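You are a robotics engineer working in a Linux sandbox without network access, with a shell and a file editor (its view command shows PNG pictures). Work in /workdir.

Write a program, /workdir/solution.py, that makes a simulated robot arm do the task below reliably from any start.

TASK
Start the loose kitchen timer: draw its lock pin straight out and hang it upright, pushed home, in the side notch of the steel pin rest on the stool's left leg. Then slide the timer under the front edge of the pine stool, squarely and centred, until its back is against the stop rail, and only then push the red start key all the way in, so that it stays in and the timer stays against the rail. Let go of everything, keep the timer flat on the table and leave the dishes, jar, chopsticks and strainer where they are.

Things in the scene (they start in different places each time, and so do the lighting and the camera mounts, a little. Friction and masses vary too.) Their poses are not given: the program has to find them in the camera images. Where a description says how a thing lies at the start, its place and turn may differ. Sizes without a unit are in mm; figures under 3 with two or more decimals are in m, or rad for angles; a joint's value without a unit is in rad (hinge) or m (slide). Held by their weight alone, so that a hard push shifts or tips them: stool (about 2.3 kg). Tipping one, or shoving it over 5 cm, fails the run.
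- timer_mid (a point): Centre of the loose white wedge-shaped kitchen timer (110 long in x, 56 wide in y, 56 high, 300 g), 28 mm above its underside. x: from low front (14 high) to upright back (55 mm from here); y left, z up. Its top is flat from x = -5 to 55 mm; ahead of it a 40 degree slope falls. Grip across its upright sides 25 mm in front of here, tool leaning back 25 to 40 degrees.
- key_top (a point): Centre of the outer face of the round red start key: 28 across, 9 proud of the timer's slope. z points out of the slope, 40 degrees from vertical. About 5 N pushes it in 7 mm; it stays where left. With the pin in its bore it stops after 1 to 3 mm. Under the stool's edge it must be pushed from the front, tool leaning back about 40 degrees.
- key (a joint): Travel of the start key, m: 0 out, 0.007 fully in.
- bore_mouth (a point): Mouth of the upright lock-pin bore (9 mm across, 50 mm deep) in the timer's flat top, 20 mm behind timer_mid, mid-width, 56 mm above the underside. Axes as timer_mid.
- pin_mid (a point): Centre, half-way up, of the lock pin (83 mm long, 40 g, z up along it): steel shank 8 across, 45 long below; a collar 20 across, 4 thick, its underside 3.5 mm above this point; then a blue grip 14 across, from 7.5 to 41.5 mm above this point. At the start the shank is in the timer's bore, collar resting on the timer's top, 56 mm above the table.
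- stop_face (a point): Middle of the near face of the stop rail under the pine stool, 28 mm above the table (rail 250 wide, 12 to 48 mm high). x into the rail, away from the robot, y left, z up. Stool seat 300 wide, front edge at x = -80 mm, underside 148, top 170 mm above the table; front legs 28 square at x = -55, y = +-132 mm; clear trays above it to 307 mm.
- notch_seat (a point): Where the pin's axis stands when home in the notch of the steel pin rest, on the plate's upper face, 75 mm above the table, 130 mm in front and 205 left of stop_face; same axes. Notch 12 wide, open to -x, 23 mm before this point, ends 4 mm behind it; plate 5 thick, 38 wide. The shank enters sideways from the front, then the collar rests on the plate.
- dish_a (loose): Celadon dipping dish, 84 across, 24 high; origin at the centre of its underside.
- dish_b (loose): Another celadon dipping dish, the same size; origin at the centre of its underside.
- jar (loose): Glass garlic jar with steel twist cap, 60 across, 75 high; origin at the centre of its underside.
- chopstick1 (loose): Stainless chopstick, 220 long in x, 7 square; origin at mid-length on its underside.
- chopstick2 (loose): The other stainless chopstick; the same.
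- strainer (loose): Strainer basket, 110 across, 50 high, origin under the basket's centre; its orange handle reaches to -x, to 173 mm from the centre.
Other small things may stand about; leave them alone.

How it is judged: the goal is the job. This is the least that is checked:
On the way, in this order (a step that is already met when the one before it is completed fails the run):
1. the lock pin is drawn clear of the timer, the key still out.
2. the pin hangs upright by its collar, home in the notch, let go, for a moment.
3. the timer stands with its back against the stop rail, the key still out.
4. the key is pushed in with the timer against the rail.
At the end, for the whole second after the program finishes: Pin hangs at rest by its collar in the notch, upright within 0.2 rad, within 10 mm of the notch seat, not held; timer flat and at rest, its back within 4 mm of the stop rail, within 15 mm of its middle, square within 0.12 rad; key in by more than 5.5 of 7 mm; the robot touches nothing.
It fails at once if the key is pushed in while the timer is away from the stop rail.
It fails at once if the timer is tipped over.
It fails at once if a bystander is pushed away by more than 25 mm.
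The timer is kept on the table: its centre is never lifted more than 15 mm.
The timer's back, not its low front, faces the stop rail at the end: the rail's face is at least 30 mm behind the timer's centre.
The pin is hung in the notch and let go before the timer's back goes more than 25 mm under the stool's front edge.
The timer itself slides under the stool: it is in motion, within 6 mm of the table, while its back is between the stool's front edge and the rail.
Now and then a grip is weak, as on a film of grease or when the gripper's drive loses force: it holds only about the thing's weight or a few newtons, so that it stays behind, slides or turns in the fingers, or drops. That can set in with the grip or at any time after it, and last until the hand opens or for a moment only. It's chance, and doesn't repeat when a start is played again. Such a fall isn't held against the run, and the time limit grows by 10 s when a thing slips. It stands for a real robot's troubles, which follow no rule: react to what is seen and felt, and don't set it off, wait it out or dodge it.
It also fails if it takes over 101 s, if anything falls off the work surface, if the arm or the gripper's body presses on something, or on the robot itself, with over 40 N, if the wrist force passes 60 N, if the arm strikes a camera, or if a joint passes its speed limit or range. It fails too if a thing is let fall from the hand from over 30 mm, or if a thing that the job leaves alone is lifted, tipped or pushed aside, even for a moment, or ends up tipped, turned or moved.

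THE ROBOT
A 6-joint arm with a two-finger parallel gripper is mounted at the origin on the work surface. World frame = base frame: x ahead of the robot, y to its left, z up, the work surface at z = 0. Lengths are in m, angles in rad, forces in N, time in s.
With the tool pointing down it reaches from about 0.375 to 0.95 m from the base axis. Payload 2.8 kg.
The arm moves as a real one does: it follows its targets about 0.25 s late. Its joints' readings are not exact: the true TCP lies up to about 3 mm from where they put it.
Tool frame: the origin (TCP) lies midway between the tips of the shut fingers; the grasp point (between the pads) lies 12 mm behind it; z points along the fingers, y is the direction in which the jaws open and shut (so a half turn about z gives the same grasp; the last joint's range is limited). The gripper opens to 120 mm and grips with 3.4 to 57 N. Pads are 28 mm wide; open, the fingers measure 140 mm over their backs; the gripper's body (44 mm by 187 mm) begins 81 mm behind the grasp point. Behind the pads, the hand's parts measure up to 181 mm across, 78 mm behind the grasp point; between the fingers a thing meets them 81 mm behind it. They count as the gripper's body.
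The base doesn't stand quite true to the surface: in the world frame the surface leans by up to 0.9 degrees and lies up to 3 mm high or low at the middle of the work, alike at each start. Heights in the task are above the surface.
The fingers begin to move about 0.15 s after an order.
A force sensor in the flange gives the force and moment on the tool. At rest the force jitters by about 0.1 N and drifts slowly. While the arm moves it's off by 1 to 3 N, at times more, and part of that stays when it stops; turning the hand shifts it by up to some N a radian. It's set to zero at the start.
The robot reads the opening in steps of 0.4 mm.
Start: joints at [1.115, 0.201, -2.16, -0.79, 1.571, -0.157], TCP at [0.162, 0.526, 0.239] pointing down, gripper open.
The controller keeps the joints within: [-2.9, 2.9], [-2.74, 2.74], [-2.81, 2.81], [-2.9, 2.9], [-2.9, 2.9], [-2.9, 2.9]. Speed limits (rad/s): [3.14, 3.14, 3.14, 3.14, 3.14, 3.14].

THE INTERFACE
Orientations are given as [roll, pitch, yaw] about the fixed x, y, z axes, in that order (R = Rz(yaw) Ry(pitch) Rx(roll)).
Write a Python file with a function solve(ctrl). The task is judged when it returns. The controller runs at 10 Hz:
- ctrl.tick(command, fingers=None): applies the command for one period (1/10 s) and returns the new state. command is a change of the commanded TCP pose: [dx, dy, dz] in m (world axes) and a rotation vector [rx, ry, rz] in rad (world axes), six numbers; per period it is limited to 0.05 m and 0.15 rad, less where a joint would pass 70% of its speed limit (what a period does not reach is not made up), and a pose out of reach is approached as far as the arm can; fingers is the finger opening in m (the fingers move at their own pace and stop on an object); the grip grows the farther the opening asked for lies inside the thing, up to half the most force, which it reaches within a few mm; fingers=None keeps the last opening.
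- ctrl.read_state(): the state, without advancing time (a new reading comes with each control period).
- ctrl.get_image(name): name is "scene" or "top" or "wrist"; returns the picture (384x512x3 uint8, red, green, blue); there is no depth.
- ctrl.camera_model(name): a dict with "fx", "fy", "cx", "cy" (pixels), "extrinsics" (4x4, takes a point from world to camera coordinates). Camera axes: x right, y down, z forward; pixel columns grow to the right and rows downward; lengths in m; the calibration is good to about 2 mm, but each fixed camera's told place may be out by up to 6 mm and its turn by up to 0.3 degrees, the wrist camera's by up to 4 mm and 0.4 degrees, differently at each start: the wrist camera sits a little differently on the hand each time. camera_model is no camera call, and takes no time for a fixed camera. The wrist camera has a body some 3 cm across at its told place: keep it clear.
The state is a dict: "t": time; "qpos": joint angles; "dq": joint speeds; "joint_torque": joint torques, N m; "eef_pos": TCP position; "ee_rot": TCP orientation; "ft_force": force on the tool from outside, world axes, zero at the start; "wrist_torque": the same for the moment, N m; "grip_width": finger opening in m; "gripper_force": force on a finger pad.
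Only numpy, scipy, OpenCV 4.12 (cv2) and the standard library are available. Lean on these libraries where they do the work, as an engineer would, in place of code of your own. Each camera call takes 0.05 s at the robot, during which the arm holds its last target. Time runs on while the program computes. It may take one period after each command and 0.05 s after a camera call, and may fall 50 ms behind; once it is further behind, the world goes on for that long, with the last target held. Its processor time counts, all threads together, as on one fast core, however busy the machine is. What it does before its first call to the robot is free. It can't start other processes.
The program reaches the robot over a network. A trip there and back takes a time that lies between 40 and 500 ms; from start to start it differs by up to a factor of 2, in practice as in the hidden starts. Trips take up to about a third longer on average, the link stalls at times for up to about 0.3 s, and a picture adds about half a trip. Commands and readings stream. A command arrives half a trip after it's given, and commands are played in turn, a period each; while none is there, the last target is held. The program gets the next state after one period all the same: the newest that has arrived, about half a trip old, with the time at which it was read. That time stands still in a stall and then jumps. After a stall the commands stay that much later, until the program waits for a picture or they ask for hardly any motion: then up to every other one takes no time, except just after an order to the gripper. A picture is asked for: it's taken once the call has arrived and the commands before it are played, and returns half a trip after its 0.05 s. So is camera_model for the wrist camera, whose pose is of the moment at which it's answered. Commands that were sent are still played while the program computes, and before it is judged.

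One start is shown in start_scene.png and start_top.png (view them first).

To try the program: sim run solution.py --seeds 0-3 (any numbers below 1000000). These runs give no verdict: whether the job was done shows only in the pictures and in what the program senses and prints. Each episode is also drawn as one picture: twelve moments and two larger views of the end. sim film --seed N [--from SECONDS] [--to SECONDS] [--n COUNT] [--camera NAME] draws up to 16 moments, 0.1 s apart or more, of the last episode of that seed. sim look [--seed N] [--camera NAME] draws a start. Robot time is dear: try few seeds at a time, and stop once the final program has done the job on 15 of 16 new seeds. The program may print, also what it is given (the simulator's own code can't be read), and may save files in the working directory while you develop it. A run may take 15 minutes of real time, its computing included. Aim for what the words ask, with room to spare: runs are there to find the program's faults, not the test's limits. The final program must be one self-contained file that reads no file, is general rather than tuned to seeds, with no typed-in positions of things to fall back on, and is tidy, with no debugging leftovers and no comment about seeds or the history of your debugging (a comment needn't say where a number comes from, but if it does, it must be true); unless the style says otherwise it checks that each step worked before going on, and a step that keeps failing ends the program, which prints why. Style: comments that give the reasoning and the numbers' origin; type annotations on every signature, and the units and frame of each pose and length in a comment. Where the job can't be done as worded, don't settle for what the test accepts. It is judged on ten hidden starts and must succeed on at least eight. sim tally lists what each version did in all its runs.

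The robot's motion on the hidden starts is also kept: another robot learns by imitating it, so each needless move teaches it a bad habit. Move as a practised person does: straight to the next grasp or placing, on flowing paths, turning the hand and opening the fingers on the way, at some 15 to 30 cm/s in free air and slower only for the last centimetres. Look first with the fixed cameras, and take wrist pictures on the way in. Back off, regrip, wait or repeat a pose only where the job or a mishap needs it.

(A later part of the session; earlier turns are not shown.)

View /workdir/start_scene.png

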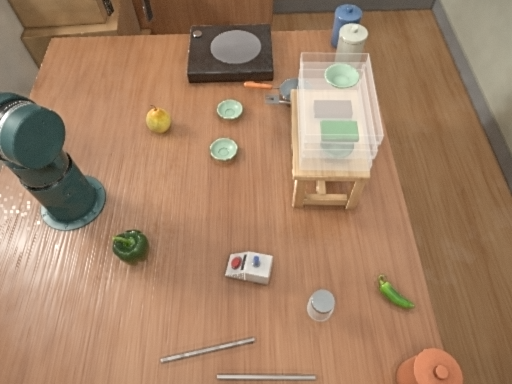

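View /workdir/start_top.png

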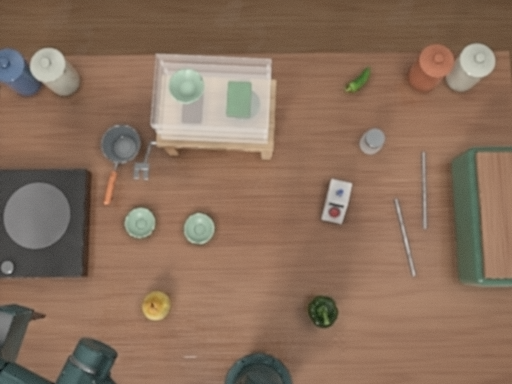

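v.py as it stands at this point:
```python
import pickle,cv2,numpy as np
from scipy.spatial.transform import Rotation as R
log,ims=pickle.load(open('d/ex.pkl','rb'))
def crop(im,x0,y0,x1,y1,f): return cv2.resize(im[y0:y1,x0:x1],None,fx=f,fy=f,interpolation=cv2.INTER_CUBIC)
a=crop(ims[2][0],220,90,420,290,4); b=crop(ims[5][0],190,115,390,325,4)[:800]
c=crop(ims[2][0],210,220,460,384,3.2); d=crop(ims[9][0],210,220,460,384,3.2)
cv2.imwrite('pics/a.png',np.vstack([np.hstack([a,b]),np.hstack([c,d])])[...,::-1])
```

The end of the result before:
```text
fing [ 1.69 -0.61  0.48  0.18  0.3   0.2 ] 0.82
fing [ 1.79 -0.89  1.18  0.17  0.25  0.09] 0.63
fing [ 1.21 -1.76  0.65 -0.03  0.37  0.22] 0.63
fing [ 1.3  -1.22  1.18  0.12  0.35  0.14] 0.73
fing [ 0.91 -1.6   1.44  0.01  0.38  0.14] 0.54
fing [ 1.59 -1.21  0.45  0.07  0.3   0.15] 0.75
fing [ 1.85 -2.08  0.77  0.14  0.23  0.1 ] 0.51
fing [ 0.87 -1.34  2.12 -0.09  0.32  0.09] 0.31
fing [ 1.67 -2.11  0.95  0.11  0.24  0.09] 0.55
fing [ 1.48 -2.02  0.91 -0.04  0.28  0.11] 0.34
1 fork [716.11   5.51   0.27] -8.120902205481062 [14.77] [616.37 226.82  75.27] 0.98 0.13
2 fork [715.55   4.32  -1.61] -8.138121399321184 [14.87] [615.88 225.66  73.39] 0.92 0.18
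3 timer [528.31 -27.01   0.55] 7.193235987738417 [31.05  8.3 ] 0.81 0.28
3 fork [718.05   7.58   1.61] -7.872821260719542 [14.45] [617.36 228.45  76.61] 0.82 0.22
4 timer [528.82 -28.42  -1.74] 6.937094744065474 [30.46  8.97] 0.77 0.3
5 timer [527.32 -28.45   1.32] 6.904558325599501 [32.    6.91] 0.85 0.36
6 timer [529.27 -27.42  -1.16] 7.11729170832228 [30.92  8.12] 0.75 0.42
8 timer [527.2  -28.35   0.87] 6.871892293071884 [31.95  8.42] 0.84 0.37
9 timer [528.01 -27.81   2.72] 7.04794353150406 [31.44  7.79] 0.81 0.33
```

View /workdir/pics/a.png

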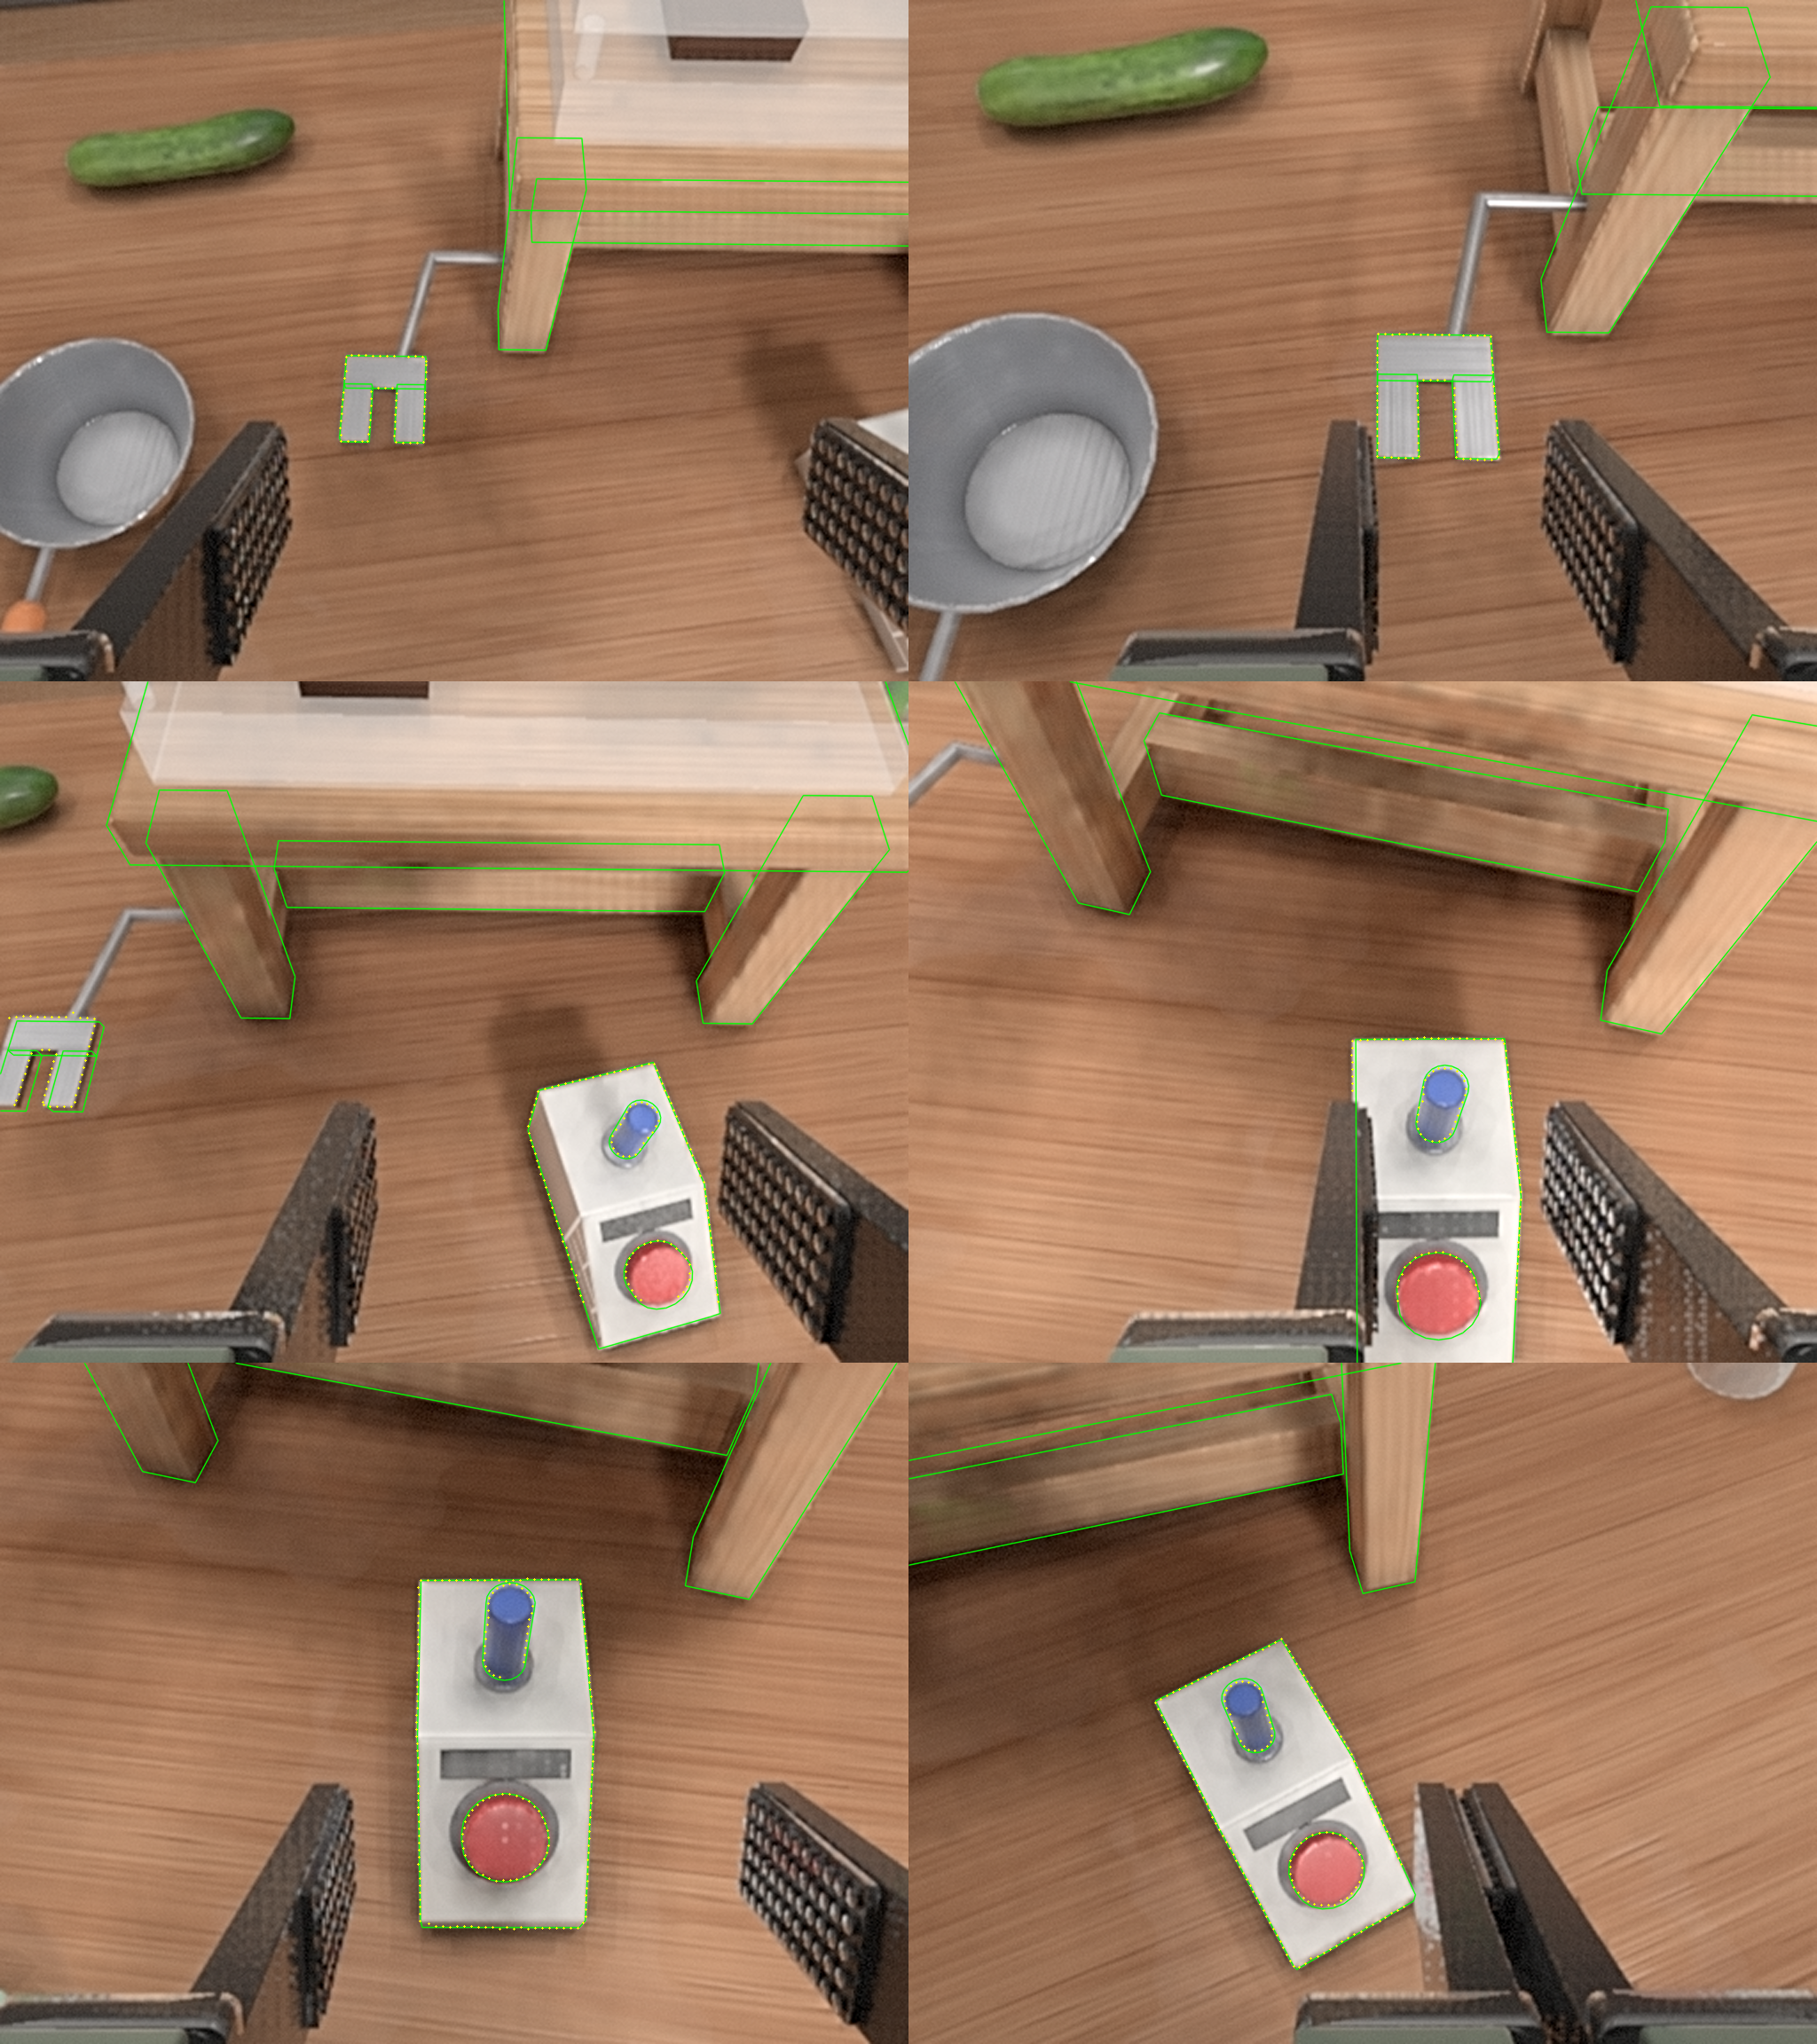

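```bash
cd /workdir; cat >> m2.py <<'E'
im,s,m,_=ims[2];v=View(im,m,np.linalg.inv(tcp(s)@C@Xi))
for uv in [(308.5,187),(323,113),(381,114)]:
    print([apply(np.linalg.inv(flat(xs)),v.back(uv,z+xs[2]))*1e3 for z in (.072,)])
im,s,m,_=ims[1];v=View(im,m,np.linalg.inv(tcp(s)@C@Xi))
for uv in [(228,199),(243.5,145.5),(281,146)]:
    print([apply(np.linalg.inv(flat(xs)),v.back(uv,z+xs[2]))*1e3 for z in (.072,)])
print(apply(np.linalg.inv(flat(xs)),v.back((313,80),.17))*1e3)
E
python3 m2.py | tail -7
cat > solution.py <<'E'
"""Start the kitchen timer: hang up its lock pin, slide it to the stool's rail, press its key.

Units are m, rad, N and s unless a name or comment says mm or px. A pose is a 4x4 matrix from a
thing's own frame to the world (base) frame. A "place" is (x, y, z, yaw) in the world frame of a
thing standing on the table. Own frames, all with z up from the table:
  timer  origin under timer_mid, x from its low front to its back
  stool  origin under stop_face, x into the rail
  pin    origin at the centre of the collar's underside, z along the pin towards the blue grip
"""
from __future__ import annotations

import itertools
from dataclasses import dataclass
from typing import Any, Callable, Sequence

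import cv2
import numpy as np
from scipy.optimize import least_squares
from scipy.spatial.transform import Rotation

Array = np.ndarray
State = dict[str, Any]
Part = tuple[str, Array]  # a convex solid: its colour (see View.maps) and its corners, m
MM = 1e-3
PERIOD = 0.1
UP = np.array([0.0, 0.0, 1.0])


class Failure(Exception):
    """A step cannot be completed; the message says why."""


def frame(pos: Sequence[float], rot: Rotation | None = None) -> Array:
    pose = np.eye(4)
    pose[:3, 3] = pos
    if rot is not None:
        pose[:3, :3] = rot.as_matrix()
    return pose


def standing(place: Sequence[float]) -> Array:
    return frame(place[:3], Rotation.from_rotvec([0.0, 0.0, place[3]]))


def apply(pose: Array, points: Any) -> Array:
    return np.asarray(points) @ pose[:3, :3].T + pose[:3, 3]


def moved(pose: Array, shift: Array) -> Array:
    return frame(shift) @ pose


def placed(pose: Array, parts: Sequence[Part]) -> list[Part]:
    return [(colour, apply(pose, corners)) for colour, corners in parts]


def box(x: Sequence[float], y: Sequence[float], z: Sequence[float]) -> Array:
    return MM * np.array(list(itertools.product(x, y, z)), float)


def cylinder(radius: float, z: Sequence[float]) -> Array:
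    a = np.linspace(0.0, 2 * np.pi, 20, endpoint=False)
    return MM * np.vstack([np.c_[radius * np.cos(a), radius * np.sin(a), np.full(20, h)] for h in z])


def hand_at(point: Array, yaw: float, lean: float, behind: float = 12 * MM) -> Array:
    rot = Rotation.from_euler("xyz", [np.pi, -lean, yaw])
    return frame(point + rot.apply([0.0, 0.0, behind]), rot)


BORE = MM * np.array([20.0, 0.0, 56.0])
KEY_BASE = frame(MM * np.array([-31.0, 0.0, 34.1]), Rotation.from_euler("y", -40, degrees=True))
WEDGE = MM * np.array([(x, y, z) for y in (-28, 28) for x, z in ((-55, 0), (-55, 14), (-5, 56), (55, 56), (55, 0))])
TIMER = [("grey", WEDGE), ("red", apply(KEY_BASE, cylinder(14, (0, 9))))]
PIN = [("blue", cylinder(7, (4, 38)))]
NOTCH = MM * np.array([-130.0, 205.0, 75.0])
FORK = [("grey", box((-153, -126), (211, 224), (70, 75))), ("grey", box((-153, -126), (186, 199), (70, 75))),
        ("grey", box((-126, -111), (186, 224), (70, 75)))]
BRACKET = MM * np.array([(-111, 197, 72), (-55, 186, 72), (-55, 160, 72)])
WOODWORK = [("light", box((0, 20), (-125, 125), (12, 48))), ("light", box((-69, -41), (118, 146), (0, 148))),
            ("light", box((-69, -41), (-146, -118), (0, 148)))]
SEAT = box((-80, 80), (-150, 150), (148, 170))
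PALM = box((-30, 2), (-120, 120), (-62, -70))
START = frame([0.162, 0.5257, 0.2387], Rotation.from_euler("xyz", [np.pi, 0.0, 1.272]))


def finger_parts(opening: float) -> list[Part]:
    half = opening / 2 / MM
    return [("dark", part) for s in (1, -1) for part in (
        box((-13.6, 13.6), (s * (half + 2.1), s * (half + 10.6)), (0.4, -80)),
        box((-11.4, 11.4), (s * half, s * (half + 2.1)), (-3.7, -47)))]


class View:
    def __init__(self, rgb: Array, lens: dict[str, Any], pose: Array, hidden: Sequence[Array] = ()) -> None:
        self.rgb = rgb
        self.focal = np.array([lens["fx"], lens["fy"]])
        self.centre = np.array([lens["cx"], lens["cy"]])
        self.pose = pose
        self.extrinsics = np.linalg.inv(pose)
        self.hidden = list(hidden)
        r, g, b = cv2.split(cv2.GaussianBlur(rgb.astype(np.float32), (0, 0), 0.7))
        wood = float(np.median((b / (r + 1))[::4, ::4]))
        self.maps = {"grey": b - wood * r, "red": r - g, "blue": b - r, "light": g,
                     "dark": -cv2.morphologyEx(r, cv2.MORPH_OPEN, np.ones((5, 5)))}
        self.greyness = np.clip((b / (r + 1) - wood) / (1 - wood), 0, 1)

    def project(self, points: Array) -> Array:
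        q = apply(self.extrinsics, points)
        return self.focal * q[..., :2] / np.maximum(q[..., 2:], 0.02) + self.centre

    def lift(self, pixel: Array, height: float) -> Array:
        ray = self.pose[:3, :3] @ np.r_[(pixel - self.centre) / self.focal, 1.0]
        return self.pose[:3, 3] + ray * (height - self.pose[2, 3]) / ray[2]

    def sample(self, image: Array, pixels: Array) -> Array:
        return cv2.remap(image, np.float32(pixels), None, cv2.INTER_LINEAR)


def hull(pixels: Array) -> Array:
    return cv2.convexHull(np.float32(pixels), returnPoints=False)[:, 0]


def outward(polygon: Array) -> Array:
    side = np.roll(polygon, -1, 0) - polygon
    return np.c_[side[:, 1], -side[:, 0]] / (np.linalg.norm(side, axis=1)[:, None] + 1e-9)


def covered(polygon: Array, pixels: Array, margin: float) -> Array:
    normals = outward(polygon)
    return (pixels @ normals.T - (polygon * normals).sum(1) < margin).all(1)


def find_edges(view: View, parts: Sequence[Part], reach: float, hidden: Sequence[Array]) -> tuple[Array, int]:
    corners = [view.project(c) for _, c in parts]
    orders = [hull(c) for c in corners]
    outlines = [c[o] for c, o in zip(corners, orders)]
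    covers = [c[hull(c)] for c in map(view.project, [*view.hidden, *hidden])]
    offsets = np.arange(-reach - 1, reach + 1.01, 0.5)
    rows, sought, first = [np.zeros((0, 7))], 0, 0
    for k, ((colour, solid), order, outline) in enumerate(zip(parts, orders, outlines)):
        base, first = first, first + len(solid)
        side = np.roll(outline, -1, 0) - outline
        run = np.r_[0, np.cumsum(np.linalg.norm(side, axis=1))]
        s = np.arange(1.0, run[-1], np.clip(run[-1] / 40, 1.5, 5.0))
        i = np.searchsorted(run, s, "right") - 1
        t = (s - run[i]) / np.diff(run)[i]
        p, n = outline[i] + t[:, None] * side[i], outward(outline)[i]
        seen = ((p > reach + 2) & (p < np.array(view.rgb.shape[1::-1]) - reach - 3)).all(1)
        for cover in covers:
            seen &= ~covered(cover, p, 3.0)
        for j, other in enumerate(outlines):
            if j > k or (j < k and parts[j][0] == colour):
                seen &= ~covered(other, p, 1.5)
        if not seen.any():
            continue
        i, t, p, n = i[seen], t[seen], p[seen], n[seen]
        sought += len(p)
        profile = view.sample(view.maps[colour], p[:, None] + offsets[:, None] * n[:, None])
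        drop, d = profile[:, :-2] - profile[:, 2:], offsets[1:-1]
        best = 1 + np.argmax((drop * np.exp(-0.5 * (d / reach) ** 2))[:, 1:-1], axis=1)
        before, peak, after = (drop[np.arange(len(p)), best + j] for j in (-1, 0, 1))
        d = d[best] + 0.5 * np.clip(0.5 * (before - after) / np.minimum(before - 2 * peak + after, -1e-6), -1, 1)
        a, b = order[i], order[(i + 1) % len(order)]
        depth = apply(view.extrinsics, solid)[:, 2]
        t = t * depth[a] / (t * depth[a] + (1 - t) * depth[b])
        rows.append(np.c_[base + a, base + b, t, n, p + d[:, None] * n][peak > 3.0])
    return np.vstack(rows), sought


def fit(view: View, model: Callable[[Array], list[Part]], guess: Array, spread: Sequence[float],
        reaches: Sequence[float], hidden: Sequence[Array] = ()) -> tuple[Array, float]:
    z = np.zeros(len(guess))
    for reach in reaches:
        edges, sought = find_edges(view, model(guess + z * spread), reach, hidden)
        a, b, t, scale = edges[:, 0].astype(int), edges[:, 1].astype(int), edges[:, 2:3], max(0.5, reach / 5)

        def misses(z: Array) -> Array:
            corners = np.vstack([c for _, c in model(guess + z * spread)])
            return ((view.project(corners[a] * (1 - t) + corners[b] * t) - edges[:, 5:]) * edges[:, 3:5]).sum(1)

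        def cost(z: Array) -> Array:
            r = misses(z)
            return np.r_[np.sign(r) * scale * np.sqrt(np.log1p((r / scale) ** 2)), z]

        z = least_squares(cost, z, max_nfev=8, ftol=1e-3).x
    return guess + z * spread, float((np.abs(misses(z)) < 1.2).sum() / max(sought, 20))


def blobs(mask: Array, smallest: int, largest: int) -> list[Array]:
    _, _, stats, centres = cv2.connectedComponentsWithStats(np.uint8(mask))
    return [c for c, area in zip(centres[1:], stats[1:, cv2.CC_STAT_AREA]) if smallest <= area <= largest]


def spot_timer(top: View) -> Array:
    pins = [top.lift(c, 0.08) for c in blobs(top.maps["blue"] > 8, 4, 150)]
    keys = [top.lift(c, 0.04) for c in blobs(top.maps["red"] > 0.62 * top.maps["light"], 25, 250)]
    found = []
    for pin, key in itertools.product(pins, keys):
        along = (pin - key)[:2]
        if abs(np.linalg.norm(along) - 0.057) < 0.015:
            guess = np.r_[pin[:2] - BORE[0] * along / np.linalg.norm(along), 0.0, np.arctan2(along[1], along[0])]
            found.append(fit(top, lambda p: placed(standing(p), TIMER), guess, (0.005, 0.005, 1e-4, 0.1), (4, 2)))
    place, match = max(found, key=lambda f: f[1], default=(None, 0.0))
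    if match < 0.4:
        raise Failure("the top camera shows no timer with its pin in")
    return place


def spot_stool(top: View) -> Array:
    cell, corner = 2 * MM, np.array([0.35, -0.35])
    grid = np.stack(np.meshgrid(np.arange(275), np.arange(500)), -1) * cell + corner
    plan = top.sample(top.greyness, top.project(np.dstack([grid, np.full(grid.shape[:2], NOTCH[2])])))
    origin = np.array([20, 26])
    found = []
    for yaw in np.radians(np.arange(-24, 25, 4)):
        turn = Rotation.from_rotvec([0, 0, yaw])
        stencil = np.zeros((53, 64), np.uint8)

        def cells(points: Array) -> Array:
            return np.int32(16 * (turn.apply(points - NOTCH)[:, :2] / cell + origin))

        for _, solid in FORK:
            cv2.fillConvexPoly(stencil, cv2.convexHull(cells(solid)), 255, cv2.LINE_AA, 4)
        cv2.polylines(stencil, [cells(BRACKET)], False, 200, 2, cv2.LINE_AA, 4)
        scores = cv2.matchTemplate(plan, cv2.GaussianBlur(np.float32(stencil), (0, 0), 1.3), cv2.TM_CCOEFF_NORMED)
        _, score, _, at = cv2.minMaxLoc(scores)
        place = np.r_[corner + (at + origin) * cell - turn.apply(NOTCH)[:2], 0.0, yaw]
        trays = top.project(apply(standing(place), box(range(-30, 61, 30), range(-100, 101, 25), (170,))))
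        if np.mean(top.sample(top.greyness, trays[None]) > 0.3) > 0.8:
            found.append((score, place))
    score, place = max(found, key=lambda f: f[0], default=(0.0, None))
    if score < 0.5:
        raise Failure("the top camera shows no stool with a pin rest")
    print("stool score", score)
    return place
E
cat > t1.py <<'E'
from solution import *
import pickle,time,glob
np.set_printoptions(precision=3,suppress=True,linewidth=200)
for f in sorted(glob.glob('d/s*.pkl')):
    d=pickle.load(open(f,'rb'));t=time.process_time()
    v=View(d['top'],d['top_m'],np.linalg.inv(d['top_m']['extrinsics']))
    a=spot_timer(v);t1=time.process_time();b=spot_stool(v)
    g=v.maps['light']-(v.maps['red']+v.maps['light'])
    ds=[apply(np.linalg.inv(standing(b)),v.lift(c,.02))[:2] for c in blobs((g>8)&(v.greyness>.6),400,1100)]
    print(a,b,apply(np.linalg.inv(standing(b)),a[:3])[:2],[q for q in ds if q[0]<-.12],round(t1-t,3),round(time.process_time()-t1,3))
E
python3 t1.py
```

```text
[array([-108.57,  196.89,   72.  ])]
[array([-52.29, 184.63,  72.  ])]
[array([-52.69, 146.02,  72.  ])]
[array([-107.17,  197.36,   72.  ])]
[array([-51.73, 185.28,  72.  ])]
[array([-51.85, 150.62,  72.  ])]
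[-63.2  134.21 171.61]
Traceback (most recent call last):
  File "/workdir/t1.py", line 7, in <module>
    a=spot_timer(v);t1=time.process_time();b=spot_stool(v)
                                             ~~~~~~~~~~^^^
  File "/workdir/solution.py", line 234, in spot_stool
    raise Failure("the top camera shows no stool with a pin rest")
solution.Failure: the top camera shows no stool with a pin rest
```

```bash
cd /workdir; sed -i 's/(-111, 197, 72), (-55, 186, 72), (-55, 160, 72)/(-111, 197, 72), (-53, 185, 72), (-53, 165, 72)/' solution.py
sed 's/        if np.mean(top.sample/        print(score,place,np.percentile(top.sample(top.greyness, trays[None]),[10,50]))\n&/' solution.py > s2.py; sed 's/from solution/from s2/' t1.py > t2.py; python3 t2.py 2>&1 | head -20
```

```text
1.0 [ 0.669 -0.49   0.    -0.419] [0. 0.]
1.0 [ 0.704 -0.485  0.    -0.349] [0. 0.]
1.0 [ 0.706 -0.485  0.    -0.279] [0. 0.]
1.0 [ 0.727 -0.49   0.    -0.209] [0. 0.]
1.0 [ 0.738 -0.443  0.    -0.14 ] [0. 0.]
1.0 [ 0.759 -0.472  0.    -0.07 ] [0. 0.]
1.0 [ 0.774 -0.465  0.     0.   ] [0. 0.]
1.0 [ 0.792 -0.459  0.     0.07 ] [0. 0.]
1.0 [ 0.801 -0.435  0.     0.14 ] [0. 0.]
1.0 [ 0.822 -0.419  0.     0.209] [0. 0.]
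1.0 [ 0.825 -0.415  0.     0.279] [0. 0.]
1.0 [ 0.83  -0.408  0.     0.349] [0. 0.]
1.0 [ 0.842 -0.376  0.     0.419] [0. 0.]
Traceback (most recent call last):
  File "/workdir/t2.py", line 7, in <module>
    a=spot_timer(v);t1=time.process_time();b=spot_stool(v)
                                             ~~~~~~~~~~^^^
  File "/workdir/s2.py", line 235, in spot_stool
    raise Failure("the top camera shows no stool with a pin rest")
s2.Failure: the top camera shows no stool with a pin rest
```

```bash
cd /workdir; sed -i 's|self.greyness = np.clip((b / (r + 1) - wood) / (1 - wood), 0, 1)|self.greyness = np.clip((b / (r + 1) - wood) / (1 - wood), -1, 1)|' solution.py; python3 t1.py
```

```text
stool score 0.9525468945503235
[ 0.532 -0.027  0.     0.122] [ 0.72   0.005  0.    -0.14 ] [-0.182 -0.058] [array([-0.318,  0.234]), array([-0.339,  0.09 ]), array([-0.652, -0.091])] 0.016 0.04
Traceback (most recent call last):
  File "/workdir/t1.py", line 7, in <module>
    a=spot_timer(v);t1=time.process_time();b=spot_stool(v)
                                             ~~~~~~~~~~^^^
  File "/workdir/solution.py", line 234, in spot_stool
    raise Failure("the top camera shows no stool with a pin rest")
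solution.Failure: the top camera shows no stool with a pin rest
```

```bash
cd /workdir; sed 's/        if np.mean(top.sample/        print(round(score,2),place,np.percentile(top.sample(top.greyness, trays[None]),[10,50]))\n&/' solution.py > s2.py; python3 t2.py 2>&1 | head -30 | tail -17
```

```text
stool score 0.9525468945503235
[ 0.532 -0.027  0.     0.122] [ 0.72   0.005  0.    -0.14 ] [-0.182 -0.058] [array([-0.318,  0.234]), array([-0.339,  0.09 ]), array([-0.652, -0.091])] 0.018 0.048
0.73 [ 0.727 -0.538  0.    -0.419] [-0.109 -0.066]
0.72 [ 0.744 -0.535  0.    -0.349] [-0.167 -0.067]
0.72 [ 0.76  -0.531  0.    -0.279] [-0.192 -0.067]
0.71 [ 0.777 -0.526  0.    -0.209] [-0.201 -0.075]
0.7 [ 0.792 -0.519  0.    -0.14 ] [-0.242 -0.054]
0.7 [ 0.807 -0.512  0.    -0.07 ] [-0.219 -0.057]
0.7 [ 0.822 -0.503  0.     0.   ] [-0.215 -0.023]
0.69 [ 0.836 -0.493  0.     0.07 ] [-0.209 -0.002]
0.69 [ 0.849 -0.483  0.     0.14 ] [-0.172  0.01 ]
0.68 [ 0.862 -0.471  0.     0.209] [-0.177  0.007]
0.68 [ 0.873 -0.459  0.     0.279] [-0.165  0.02 ]
0.68 [ 0.884 -0.446  0.     0.349] [-0.112  0.016]
0.68 [ 0.894 -0.432  0.     0.419] [-0.098  0.023]
Traceback (most recent call last):
  File "/workdir/t2.py", line 7, in <module>
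```

```bash
cd /workdir; python3 - <<'E'
s=open('solution.py').read()
i=s.index('def spot_stool')
s=s[:i]+'''def spot_stool(top: View) -> Array:
    cell, corner = 2 * MM, np.array([0.35, -0.35])
    grid = np.stack(np.meshgrid(np.arange(300), np.arange(500)), -1) * cell + corner
    plan, seat = (top.sample(top.greyness, top.project(np.dstack([grid, np.full(grid.shape[:2], height)])))
                  for height in (NOTCH[2], 0.17))
    trays = cv2.blur(np.float32(seat > 0.3), (45, 100))
    origin = np.array([22, 28])
    found = []
    for yaw in np.radians(np.arange(-24, 25, 4)):
        turn = Rotation.from_rotvec([0, 0, yaw])

        def cells(points: Array) -> Array:
            return np.int32(16 * (turn.apply(points - NOTCH)[:, :2] / cell + origin))

        stencil = np.zeros((53, 72), np.uint8)
        for _, solid in FORK:
            cv2.fillConvexPoly(stencil, cv2.convexHull(cells(solid)), 255, cv2.LINE_AA, 4)
        cv2.polylines(stencil, [cells(BRACKET)], False, 200, 2, cv2.LINE_AA, 4)
        near = cv2.GaussianBlur(np.float32(stencil), (0, 0), 1.3)
        far = cv2.GaussianBlur(np.float32(stencil), (0, 0), 3.5)
        kernel = near - far
        scores = cv2.matchTemplate(plan, kernel, cv2.TM_CCORR) / (kernel * near / 255).sum()
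        to_middle = origin + turn.apply([0.03, 0, 0] - NOTCH)[:2] / cell
        scores *= cv2.warpAffine(trays, np.c_[np.eye(2), -to_middle], scores.shape[::-1]) > 0.9
        _, score, _, at = cv2.minMaxLoc(scores)
        found.append((score, np.r_[corner + (at + origin) * cell - turn.apply(NOTCH)[:2], 0.0, yaw]))
    score, place = max(found, key=lambda f: f[0])
    print("stool score", np.round([f[0] for f in found],2))
    if score < 0.5:
        raise Failure("the top camera shows no stool with a pin rest")
    return place
'''
open('solution.py','w').write(s)
E
python3 t1.py
```

```text
stool score [0.42 0.46 0.53 0.63 0.67 0.63 0.53 0.46 0.41 0.39 0.36 0.18 0.1 ]
[ 0.532 -0.027  0.     0.122] [ 0.72   0.005  0.    -0.14 ] [-0.182 -0.058] [array([-0.318,  0.234]), array([-0.339,  0.09 ]), array([-0.652, -0.091])] 0.017 0.066
stool score [0.18 0.2  0.25 0.42 0.49 0.57 0.62 0.59 0.51 0.43 0.38 0.36 0.34]
[ 0.574 -0.206  0.     0.329] [0.698 0.097 0.    0.   ] [-0.124 -0.303] [array([-0.298,  0.048]), array([-0.305,  0.223]), array([-0.648, -0.082])] 0.012 0.056
Traceback (most recent call last):
  File "/workdir/t1.py", line 7, in <module>
    a=spot_timer(v);t1=time.process_time();b=spot_stool(v)
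  File "/workdir/solution.py", line 206, in spot_timer
    raise Failure("the top camera shows no timer with its pin in")
solution.Failure: the top camera shows no timer with its pin in
```

```bash
cd /workdir; cat > t3.py <<'E'
from solution import *
import pickle,glob
np.set_printoptions(precision=2,suppress=True,linewidth=200)
for f,c in zip(sorted(glob.glob('d/s*.pkl')),[(257,194),(325,175),(277,175),(318,181),(318,195),(292,210),(287,172),(282,210),(276,207),(257,196),(301,179),(280,217)]):
    d=pickle.load(open(f,'rb'))
    v=View(d['top'],d['top_m'],np.linalg.inv(d['top_m']['extrinsics']))
    w=np.s_[c[1]-18:c[1]+18,c[0]-8:c[0]+8]
    rr=v.maps['red']/v.maps['light']
    print(v.maps['blue'][w].max(),rr[w].max(),np.percentile(rr,[50,95]), (rr[w]>.62).sum(),(v.maps['blue'][w]>8).sum())
E
python3 t3.py
```

```text
29.210411 0.8714439 [0.34 0.4 ] 30 35
42.737 1.4303204 [0.32 0.37] 44 51
19.1968 0.6391428 [0.33 0.39] 5 27
19.092613 0.83446556 [0.27 0.31] 31 18
26.826447 1.0119598 [0.3  0.34] 42 32
26.81195 1.0449215 [0.27 0.33] 43 38
19.79039 1.0703655 [0.3  0.38] 48 21
38.48185 0.9105293 [0.29 0.34] 38 48
25.023834 0.9461599 [0.29 0.37] 40 29
28.304237 1.1742644 [0.31 0.35] 45 30
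30.054962 1.038214 [0.33 0.38] 42 40
36.268227 0.75163025 [0.32 0.39] 26 37
```

```bash
cd /workdir; python3 - <<'E'
s=open('solution.py').read()
i=s.index('def spot_timer');j=s.index('def spot_stool')
s=s[:i]+'''def spot_timer(top: View) -> Array:
    redness = cv2.GaussianBlur(top.maps["red"] / (top.maps["light"] + 10), (0, 0), 2.0)
    yaws = np.linspace(-np.pi, np.pi, 120, endpoint=False)
    ways = np.c_[np.cos(yaws), np.sin(yaws), np.zeros(120)]
    found = []
    for blob in blobs(top.maps["blue"] > 5, 4, 150):
        pin = top.lift(blob, 0.08)
        ring = top.sample(redness, top.project(pin - 0.057 * ways - 0.04 * UP)[None])[0]
        k = int(np.argmax(ring))
        if ring[k] > 1.2 * np.percentile(ring, 80):
            guess = np.r_[pin[:2] - BORE[0] * ways[k, :2], 0.0, yaws[k]]
            found.append(fit(top, lambda p: placed(standing(p), TIMER), guess, (0.005, 0.005, 1e-4, 0.1), (4, 2)))
    place, match = max(found, key=lambda f: f[1], default=(None, 0.0))
    print([round(f[1],2) for f in found])
    if match < 0.6:
        raise Failure("the top camera shows no timer with its pin in")
    return place


'''+s[j:]
s=s.replace('if score < 0.5','if score < 0.3')
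open('solution.py','w').write(s)
E
python3 t1.py
```

```text
[1.0]
stool score [0.42 0.46 0.53 0.63 0.67 0.63 0.53 0.46 0.41 0.39 0.36 0.18 0.1 ]
[ 0.532 -0.027  0.     0.113] [ 0.72   0.005  0.    -0.14 ] [-0.182 -0.058] [array([-0.318,  0.234]), array([-0.339,  0.09 ]), array([-0.652, -0.091])] 0.017 0.058
[1.0, 0.04]
stool score [0.18 0.2  0.25 0.42 0.49 0.57 0.62 0.59 0.51 0.43 0.38 0.36 0.34]
[ 0.574 -0.206  0.     0.328] [0.698 0.097 0.    0.   ] [-0.124 -0.303] [array([-0.298,  0.048]), array([-0.305,  0.223]), array([-0.648, -0.082])] 0.016 0.053
[1.0]
stool score [0.33 0.44 0.49 0.56 0.62 0.62 0.55 0.48 0.43 0.41 0.2  0.16 0.09]
[ 0.588 -0.08   0.    -0.194] [ 0.72  -0.081  0.    -0.14 ] [-0.131 -0.018] [array([-0.337,  0.305]), array([-0.32,  0.15]), array([-0.667, -0.01 ])] 0.01 0.049
[0.98]
stool score [0.11 0.11 0.23 0.4  0.45 0.52 0.57 0.58 0.53 0.44 0.39 0.37 0.21]
[ 0.547 -0.172  0.    -0.187] [ 0.744 -0.009  0.     0.07 ] [-0.208 -0.149] [array([-0.271,  0.363]), array([-0.281,  0.172])] 0.01 0.053
[1.0]
stool score [0.28 0.41 0.46 0.54 0.59 0.56 0.49 0.43 0.39 0.37 0.34 0.16 0.07]
[ 0.529 -0.179  0.    -0.249] [ 0.748 -0.041  0.    -0.14 ] [-0.198 -0.167] [array([-0.315,  0.303]), array([-0.313,  0.171]), array([-0.8  ,  0.569]), array([-0.691, -0.055])] 0.009 0.048
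[0.94, 0.02]
stool score [0.17 0.35 0.46 0.56 0.66 0.71 0.68 0.58 0.49 0.43 0.42 0.18 0.16]
[ 0.473 -0.119  0.    -0.358] [ 0.735 -0.012  0.    -0.07 ] [-0.254 -0.125] [array([-0.267,  0.306]), array([-0.353,  0.14 ]), array([-0.685, -0.025])] 0.016 0.053
[1.0]
stool score [0.14 0.17 0.36 0.4  0.48 0.54 0.54 0.48 0.4  0.35 0.34 0.33 0.17]
[ 0.596 -0.112  0.    -0.216] [ 0.745 -0.042  0.    -0.07 ] [-0.144 -0.081] [array([-0.283, -0.602]), array([-0.3  ,  0.349]), array([-0.298,  0.125]), array([-0.718,  0.448]), array([-0.686, -0.02 ])] 0.009 0.049
[0.97, 0.14]
stool score [0.12 0.36 0.44 0.5  0.58 0.61 0.57 0.5  0.44 0.4  0.38 0.33 0.17]
[ 0.484 -0.075  0.     0.348] [ 0.741  0.02   0.    -0.07 ] [-0.25  -0.113] [array([-0.281,  0.259]), array([-0.307,  0.124]), array([-0.678, -0.072]), array([-0.755,  0.549])] 0.015 0.051
[0.95, 0.08]
stool score [0.2  0.2  0.2  0.3  0.41 0.49 0.58 0.64 0.64 0.56 0.47 0.41 0.39]
[ 0.492 -0.09   0.     0.058] [0.744 0.045 0.    0.07 ] [-0.26  -0.117] [array([-0.256,  0.29 ]), array([-0.348,  0.094]), array([-0.687,  0.003])] 0.015 0.054
[0.97]
stool score [0.12 0.12 0.12 0.28 0.37 0.43 0.51 0.57 0.56 0.48 0.41 0.36 0.34]
[ 0.533 -0.02   0.     0.47 ] [0.726 0.017 0.    0.07 ] [-0.195 -0.023] [array([-0.208,  0.286]), array([-0.344,  0.12 ]), array([-0.658,  0.036])] 0.008 0.052
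[0.92, 0.0]
stool score [0.21 0.38 0.42 0.49 0.56 0.56 0.51 0.44 0.38 0.36 0.23 0.15 0.02]
[ 0.55  -0.153  0.     0.446] [ 0.761 -0.086  0.    -0.07 ] [-0.206 -0.082] [array([-0.298,  0.38 ]), array([-0.337,  0.252]), array([-0.804,  0.644])] 0.014 0.055
[0.98, 0.16]
stool score [0.36 0.46 0.53 0.62 0.67 0.62 0.53 0.45 0.42 0.4  0.39 0.16 0.09]
[ 0.458 -0.071  0.    -0.433] [ 0.734  0.047  0.    -0.14 ] [-0.257 -0.155] [array([-0.318,  0.207]), array([-0.351,  0.031]), array([-0.67 , -0.144])] 0.014 0.055
```

```bash
cd /workdir; sed -i '/print(\[round(f\[1\]/d; /print("stool score"/d' solution.py; cp solution.py head.py; cat > tail.py <<'E'


def reachable(pose: Array) -> bool:
    w = pose[:3, 3] - 0.2401 * pose[:3, 2]
    swing = Rotation.from_rotvec([0, 0, np.arctan2(w[1], w[0]) - np.arcsin(0.0862 / np.hypot(w[0], w[1]))]).inv()
    w, axis = swing.apply(w), swing.apply(pose[:3, 2])
    pitch = np.arctan2(-axis[2], axis[0])
    x, z = w[0] - 0.1999 * np.sin(pitch), w[2] - 0.1999 * np.cos(pitch) - 0.3299
    bend = np.arccos(np.clip((x * x + z * z - 0.4193 ** 2 - 0.369 ** 2) / (2 * 0.4193 * 0.369), -1, 1))
    shoulder = np.arctan2(x, z) - np.arctan2(0.369 * np.sin(bend), 0.4193 + 0.369 * np.cos(bend))
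    return bool(x > 0.135 and bend < 2.76 and abs(pitch - shoulder - bend) < 2.84)


def steepest(poses: Callable[[float], Sequence[Array]], most: int, least: int) -> float:
    for degrees in range(most, least - 1, -1):
        if all(map(reachable, poses(np.radians(degrees)))):
            return np.radians(degrees)
    raise Failure("the arm cannot reach the grasp")


Leg = tuple[Array, float]


class Robot:
    def __init__(self, ctrl: Any) -> None:
        self.ctrl = ctrl
        self.state = ctrl.read_state()
        self.target = START.copy()
        self.lens = ctrl.camera_model("wrist")
        self.mount = np.linalg.inv(self.lens["extrinsics"] @ self.pose)

    @property
    def pose(self) -> Array:
        return frame(self.state["eef_pos"], Rotation.from_euler("xyz", self.state["ee_rot"]))

    def tick(self, pose: Array, fingers: float | None = None) -> None:
        turn = Rotation.from_matrix(pose[:3, :3] @ self.target[:3, :3].T).as_rotvec()
        self.state = self.ctrl.tick(np.r_[pose[:3, 3] - self.target[:3, 3], turn], fingers)
        self.target = pose

    def hold(self, periods: int, fingers: float | None = None) -> None:
        for _ in range(periods):
            self.tick(self.target, fingers)

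    def move(self, legs: Sequence[Leg], fingers: float | None = None, stop: Callable[[], bool] | None = None,
             blend: float = 0.5) -> bool:
        first = Rotation.from_matrix(self.target[:3, :3])
        knots = np.array([np.r_[p[:3, 3], (Rotation.from_matrix(p[:3, :3]) * first.inv()).as_rotvec()]
                          for p in [self.target, *(p for p, _ in legs)]])
        steps = np.diff(knots, axis=0)
        spans = np.maximum(np.linalg.norm(steps[:, :3], axis=1) / [v for _, v in legs],
                           np.linalg.norm(steps[:, 3:], axis=1) / 0.8)
        times = np.r_[0, np.cumsum(spans + 1e-6)]
        lags = np.linspace(0, blend, 21)
        weights = np.hanning(21) / np.hanning(21).sum()
        for now in np.arange(PERIOD, times[-1] + blend + PERIOD / 2, PERIOD):
            point = np.array([weights @ np.interp(now - lags, times, k) for k in knots.T])
            self.tick(frame(point[:3], Rotation.from_rotvec(point[3:]) * first), fingers)
            if stop is not None and stop():
                return True
        return False

    def grip(self, opening: float) -> float:
        widths = []
        for _ in range(30):
            self.hold(1, opening)
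            widths.append(self.state["grip_width"])
            if len(widths) > 2 and abs(widths[-1] - widths[-2]) < 0.5 * MM and (
                    abs(widths[-1] - opening) < MM or (self.state["gripper_force"] > 2 and opening < widths[-1])):
                break
        return widths[-1]

    def fixed_view(self, name: str) -> View:
        lens = self.ctrl.camera_model(name)
        return View(self.ctrl.get_image(name), lens, np.linalg.inv(lens["extrinsics"]))

    def wrist_view(self) -> View:
        self.hold(2)
        rgb = self.ctrl.get_image("wrist")
        self.state = self.ctrl.read_state()
        hand = [c for _, c in finger_parts(self.state["grip_width"])] + [PALM]
        return View(rgb, self.lens, self.pose @ self.mount, [apply(self.pose, c) for c in hand])

    def calibrate_mount(self) -> None:
        view = View(self.ctrl.get_image("wrist"), self.lens, self.mount, [PALM])
        fingers = finger_parts(self.state["grip_width"])

        def error(p: Array) -> Array:
            return frame(self.mount[:3, 3] + p[:3], Rotation.from_rotvec(p[3:])) @ frame(-self.mount[:3, 3])

        p, match = fit(view, lambda p: placed(np.linalg.inv(error(p)), fingers), np.zeros(6),
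                       [2 * MM] * 3 + [0.003] * 3, (12, 6, 3, 2))
        print("mount", p[:3] / MM, np.degrees(p[3:]), match)
        if match > 0.4:
            self.mount = error(p) @ self.mount


def locate(view: View, parts: Sequence[Part], guess: Array, spread: Sequence[float], reaches: Sequence[float],
           hidden: Sequence[Array] = ()) -> tuple[Array, float]:
    r = fit(view, lambda p: placed(standing(p), parts), guess, spread, reaches, hidden)
    print("locate", r[0][:3] / MM, np.degrees(r[0][3]), "d", (r[0] - guess)[:3] / MM, r[1])
    return r


def solve(ctrl: Any) -> None:
    np.set_printoptions(precision=2, suppress=True)
    robot = Robot(ctrl)
    top = robot.fixed_view("top")
    timer, stool = spot_timer(top), spot_stool(top)
    robot.calibrate_mount()
    S = standing(stool); fwd = S[:3, 0]
    lean = steepest(lambda a: [moved(hand_at(apply(standing(timer), BORE) + 0.024 * UP, stool[3], a), d) for d in (0 * UP, -0.05 * fwd + 0.03 * UP)], 35, 15)
    print("lean", np.degrees(lean))
    grasp = hand_at(apply(standing(timer), BORE) + 0.024 * UP, stool[3], lean)
    ready = moved(grasp, -0.05 * fwd + 0.03 * UP)
    legs = []
    a, b = robot.target[:3, 3], ready[:3, 3]
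    ra, rb = Rotation.from_matrix(robot.target[:3, :3]), Rotation.from_matrix(ready[:3, :3])
    for u in np.linspace(0, 1, 7)[1:]:
        r = (1 - u) * np.hypot(*a[:2]) + u * np.hypot(*b[:2]); az = (1 - u) * np.arctan2(a[1], a[0]) + u * np.arctan2(b[1], b[0])
        legs.append((frame([r * np.cos(az), r * np.sin(az), a[2] + (b[2] - a[2]) * u * u], Rotation.from_rotvec(u * (rb * ra.inv()).as_rotvec()) * ra), 0.28))
    robot.move(legs, 0.045, blend=0.8)
    view = robot.wrist_view()
    timer, m = locate(view, TIMER + placed(frame(BORE), PIN), timer, (0.01, 0.01, 0.002, 0.05), (24, 10, 4, 2))
    grasp = hand_at(apply(standing(timer), BORE) + 0.024 * UP, stool[3], lean)
    robot.move([(grasp, 0.12)])
    robot.hold(1)
    print(robot.grip(0.006))
    notch = apply(S, NOTCH)
    ready = hand_at(notch - 0.055 * fwd + 0.034 * UP, stool[3], lean)
    robot.move([(moved(grasp, 0.02 * UP), 0.05), (moved(grasp, 0.08 * UP), 0.12), (moved(ready, 0.03 * UP + (grasp[:3, 3] - ready[:3, 3]) * [.25, .25, 0]), 0.25), (ready, 0.2)])
    view = robot.wrist_view()
    robot.fixed_view("scene")
    p, m = locate(view, placed(frame(-NOTCH * [1, 1, 0]), FORK), np.r_[notch[:2], timer[2], stool[3]], (0.01, 0.01, 0.002, 0.05), (24, 10, 4, 2))
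    stool = np.r_[apply(standing(p), -NOTCH * [1, 1, 0]), p[3]]
    S = standing(stool); fwd = S[:3, 0]; notch = apply(S, NOTCH)
    home = hand_at(notch + 0.024 * UP, stool[3], lean)
    robot.move([(moved(home, -0.035 * fwd + 0.008 * UP), 0.08), (moved(home, -0.004 * fwd + 0.006 * UP), 0.05), (moved(home, 0.002 * fwd + 0.006 * UP), 0.006)])
    robot.hold(4)
    robot.move([(moved(home, 0.006 * UP), 0.02), (moved(home, -0.002 * UP), 0.006)])
    robot.hold(4)
    robot.wrist_view()
    robot.grip(0.04)
    T = standing(timer)
    def grip_at(T: Array, lean: float, yaw: float) -> Array:
        return hand_at(apply(T, [min(-0.025, -0.041 - 0.069 * np.cos(lean) + 0.152 * np.sin(lean)), 0, 0.026]), yaw, lean)
    lean = steepest(lambda a: [grip_at(T, a, timer[3])], 32, 15)
    print("lean", np.degrees(lean))
    grasp = grip_at(T, lean, timer[3])
    ready = moved(grasp, 0.065 * UP - 0.005 * T[:3, 0])
    robot.move([(moved(home, -0.045 * fwd + 0.035 * UP), 0.15), (moved(ready, 0.02 * UP + (home[:3, 3] - ready[:3, 3]) * [.2, .2, 0]), 0.25), (ready, 0.2)], 0.08)
    view = robot.wrist_view()
    robot.fixed_view("top")
    timer, m = locate(view, TIMER, timer, (0.005, 0.005, 0.002, 0.05), (12, 4, 2))
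    T = standing(timer)
    s2, m = locate(view, WOODWORK, stool, (0.002, 0.002, 0.001, 0.007), (6, 3, 2), [apply(S, SEAT), apply(T, WEDGE)])
    grasp = grip_at(T, lean, timer[3])
    robot.move([(grasp, 0.12)])
    robot.hold(1)
    print(robot.grip(0.05))
    def back_at(x: float) -> Array:
        return grip_at(standing(np.r_[apply(S, [x - 0.055, 0, 0])[:2], timer[2], stool[3]]), lean, stool[3])
    robot.move([(back_at(-0.095), 0.15), (back_at(-0.006), 0.1), (back_at(0.003), 0.007)])
    robot.hold(4)
    robot.wrist_view()
    robot.grip(0.076)
    timer = np.r_[apply(S, [-0.055, 0, 0])[:2], timer[2], stool[3]]
    def key_at(depth: float) -> Array:
        return hand_at(apply(standing(timer) @ KEY_BASE, [0, 0, 0.009 - depth]), timer[3], np.radians(37), 0.0)
    robot.move([(key_at(-0.05), 0.15)])
    view = robot.wrist_view()
    timer, m = locate(view, TIMER, timer, (0.005, 0.005, 0.002, 0.05), (12, 4, 2), [apply(S, SEAT)])
    s2, m = locate(view, WOODWORK, stool, (0.002, 0.002, 0.001, 0.007), (6, 3, 2), [apply(S, SEAT), apply(standing(timer), WEDGE)])
    robot.grip(0.0)
    robot.move([(key_at(-0.004), 0.1), (key_at(0.0085), 0.008)])
    robot.hold(4)
    robot.move([(key_at(-0.05), 0.15)], 0.0)
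    robot.grip(0.06)
    robot.wrist_view()
E
cat > wrap.py <<'E'


_solve = solve
def solve(ctrl):
    import pickle
    class W:
        def __init__(s): s.ev=[]
        def tick(s,c,fingers=None):
            r=ctrl.tick(c,fingers); s.ev.append(('tick',np.array(c),fingers,r)); return r
        def read_state(s):
            r=ctrl.read_state(); s.ev.append(('state',r)); return r
        def get_image(s,n):
            r=ctrl.get_image(n); s.ev.append(('img',n,r,ctrl.read_state())); return r
        def camera_model(s,n):
            r=ctrl.camera_model(n); s.ev.append(('cam',n,r)); return r
    w=W()
    try: _solve(w)
    finally: pickle.dump(w.ev,open('d/last.pkl','wb'))
E
cat > run.sh <<'E'
#!/bin/bash
cat solution.py wrap.py > dev.py
for s in "$@"; do sim run dev.py --seeds $s-$s | grep -v '^1 run'; mv d/last.pkl d/r$s.pkl; done
E
chmod +x run.sh
cat > show.py <<'E'
import pickle,sys,numpy as np,cv2
np.set_printoptions(precision=1,suppress=True,linewidth=200,floatmode='fixed',sign=' ')
ev=pickle.load(open('d/r%s.pkl'%sys.argv[1],'rb'));t0,t1=(map(float,sys.argv[2:4]) if len(sys.argv)>2 else (0,0))
p=np.array([0.162,0.5257,0.2387]);ims=[]
for e in ev:
    if e[0]=='tick':
        p=p+e[1][:3];s=e[3]
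        if t0<=s['t']<=t1: print('%.2f'%s['t'],p*1e3,(s['eef_pos']-p)*1e3,'F',s['ft_force'],'M',s['wrist_torque']*10,e[2],'%.1f %.1f'%(s['grip_width']*1e3,s['gripper_force']))
    if e[0]=='img':
        if t0<=e[3]['t']<=t1: print('   img',e[1],e[3]['t'],(e[3]['eef_pos']-p)*1e3)
        im=e[2][...,::-1].copy();cv2.putText(im,'%.1f'%e[3]['t'],(5,20),0,.6,(0,255,255),2);ims.append(im)
ims=ims[2:];ims+=[ims[0]*0]*(-len(ims)%3)
cv2.imwrite('pics/a.png',np.vstack([np.hstack(ims[i:i+3]) for i in range(0,len(ims),3)]))
E
cat head.py tail.py > solution.py; ./run.sh 0; python3 show.py 0 3 60
```

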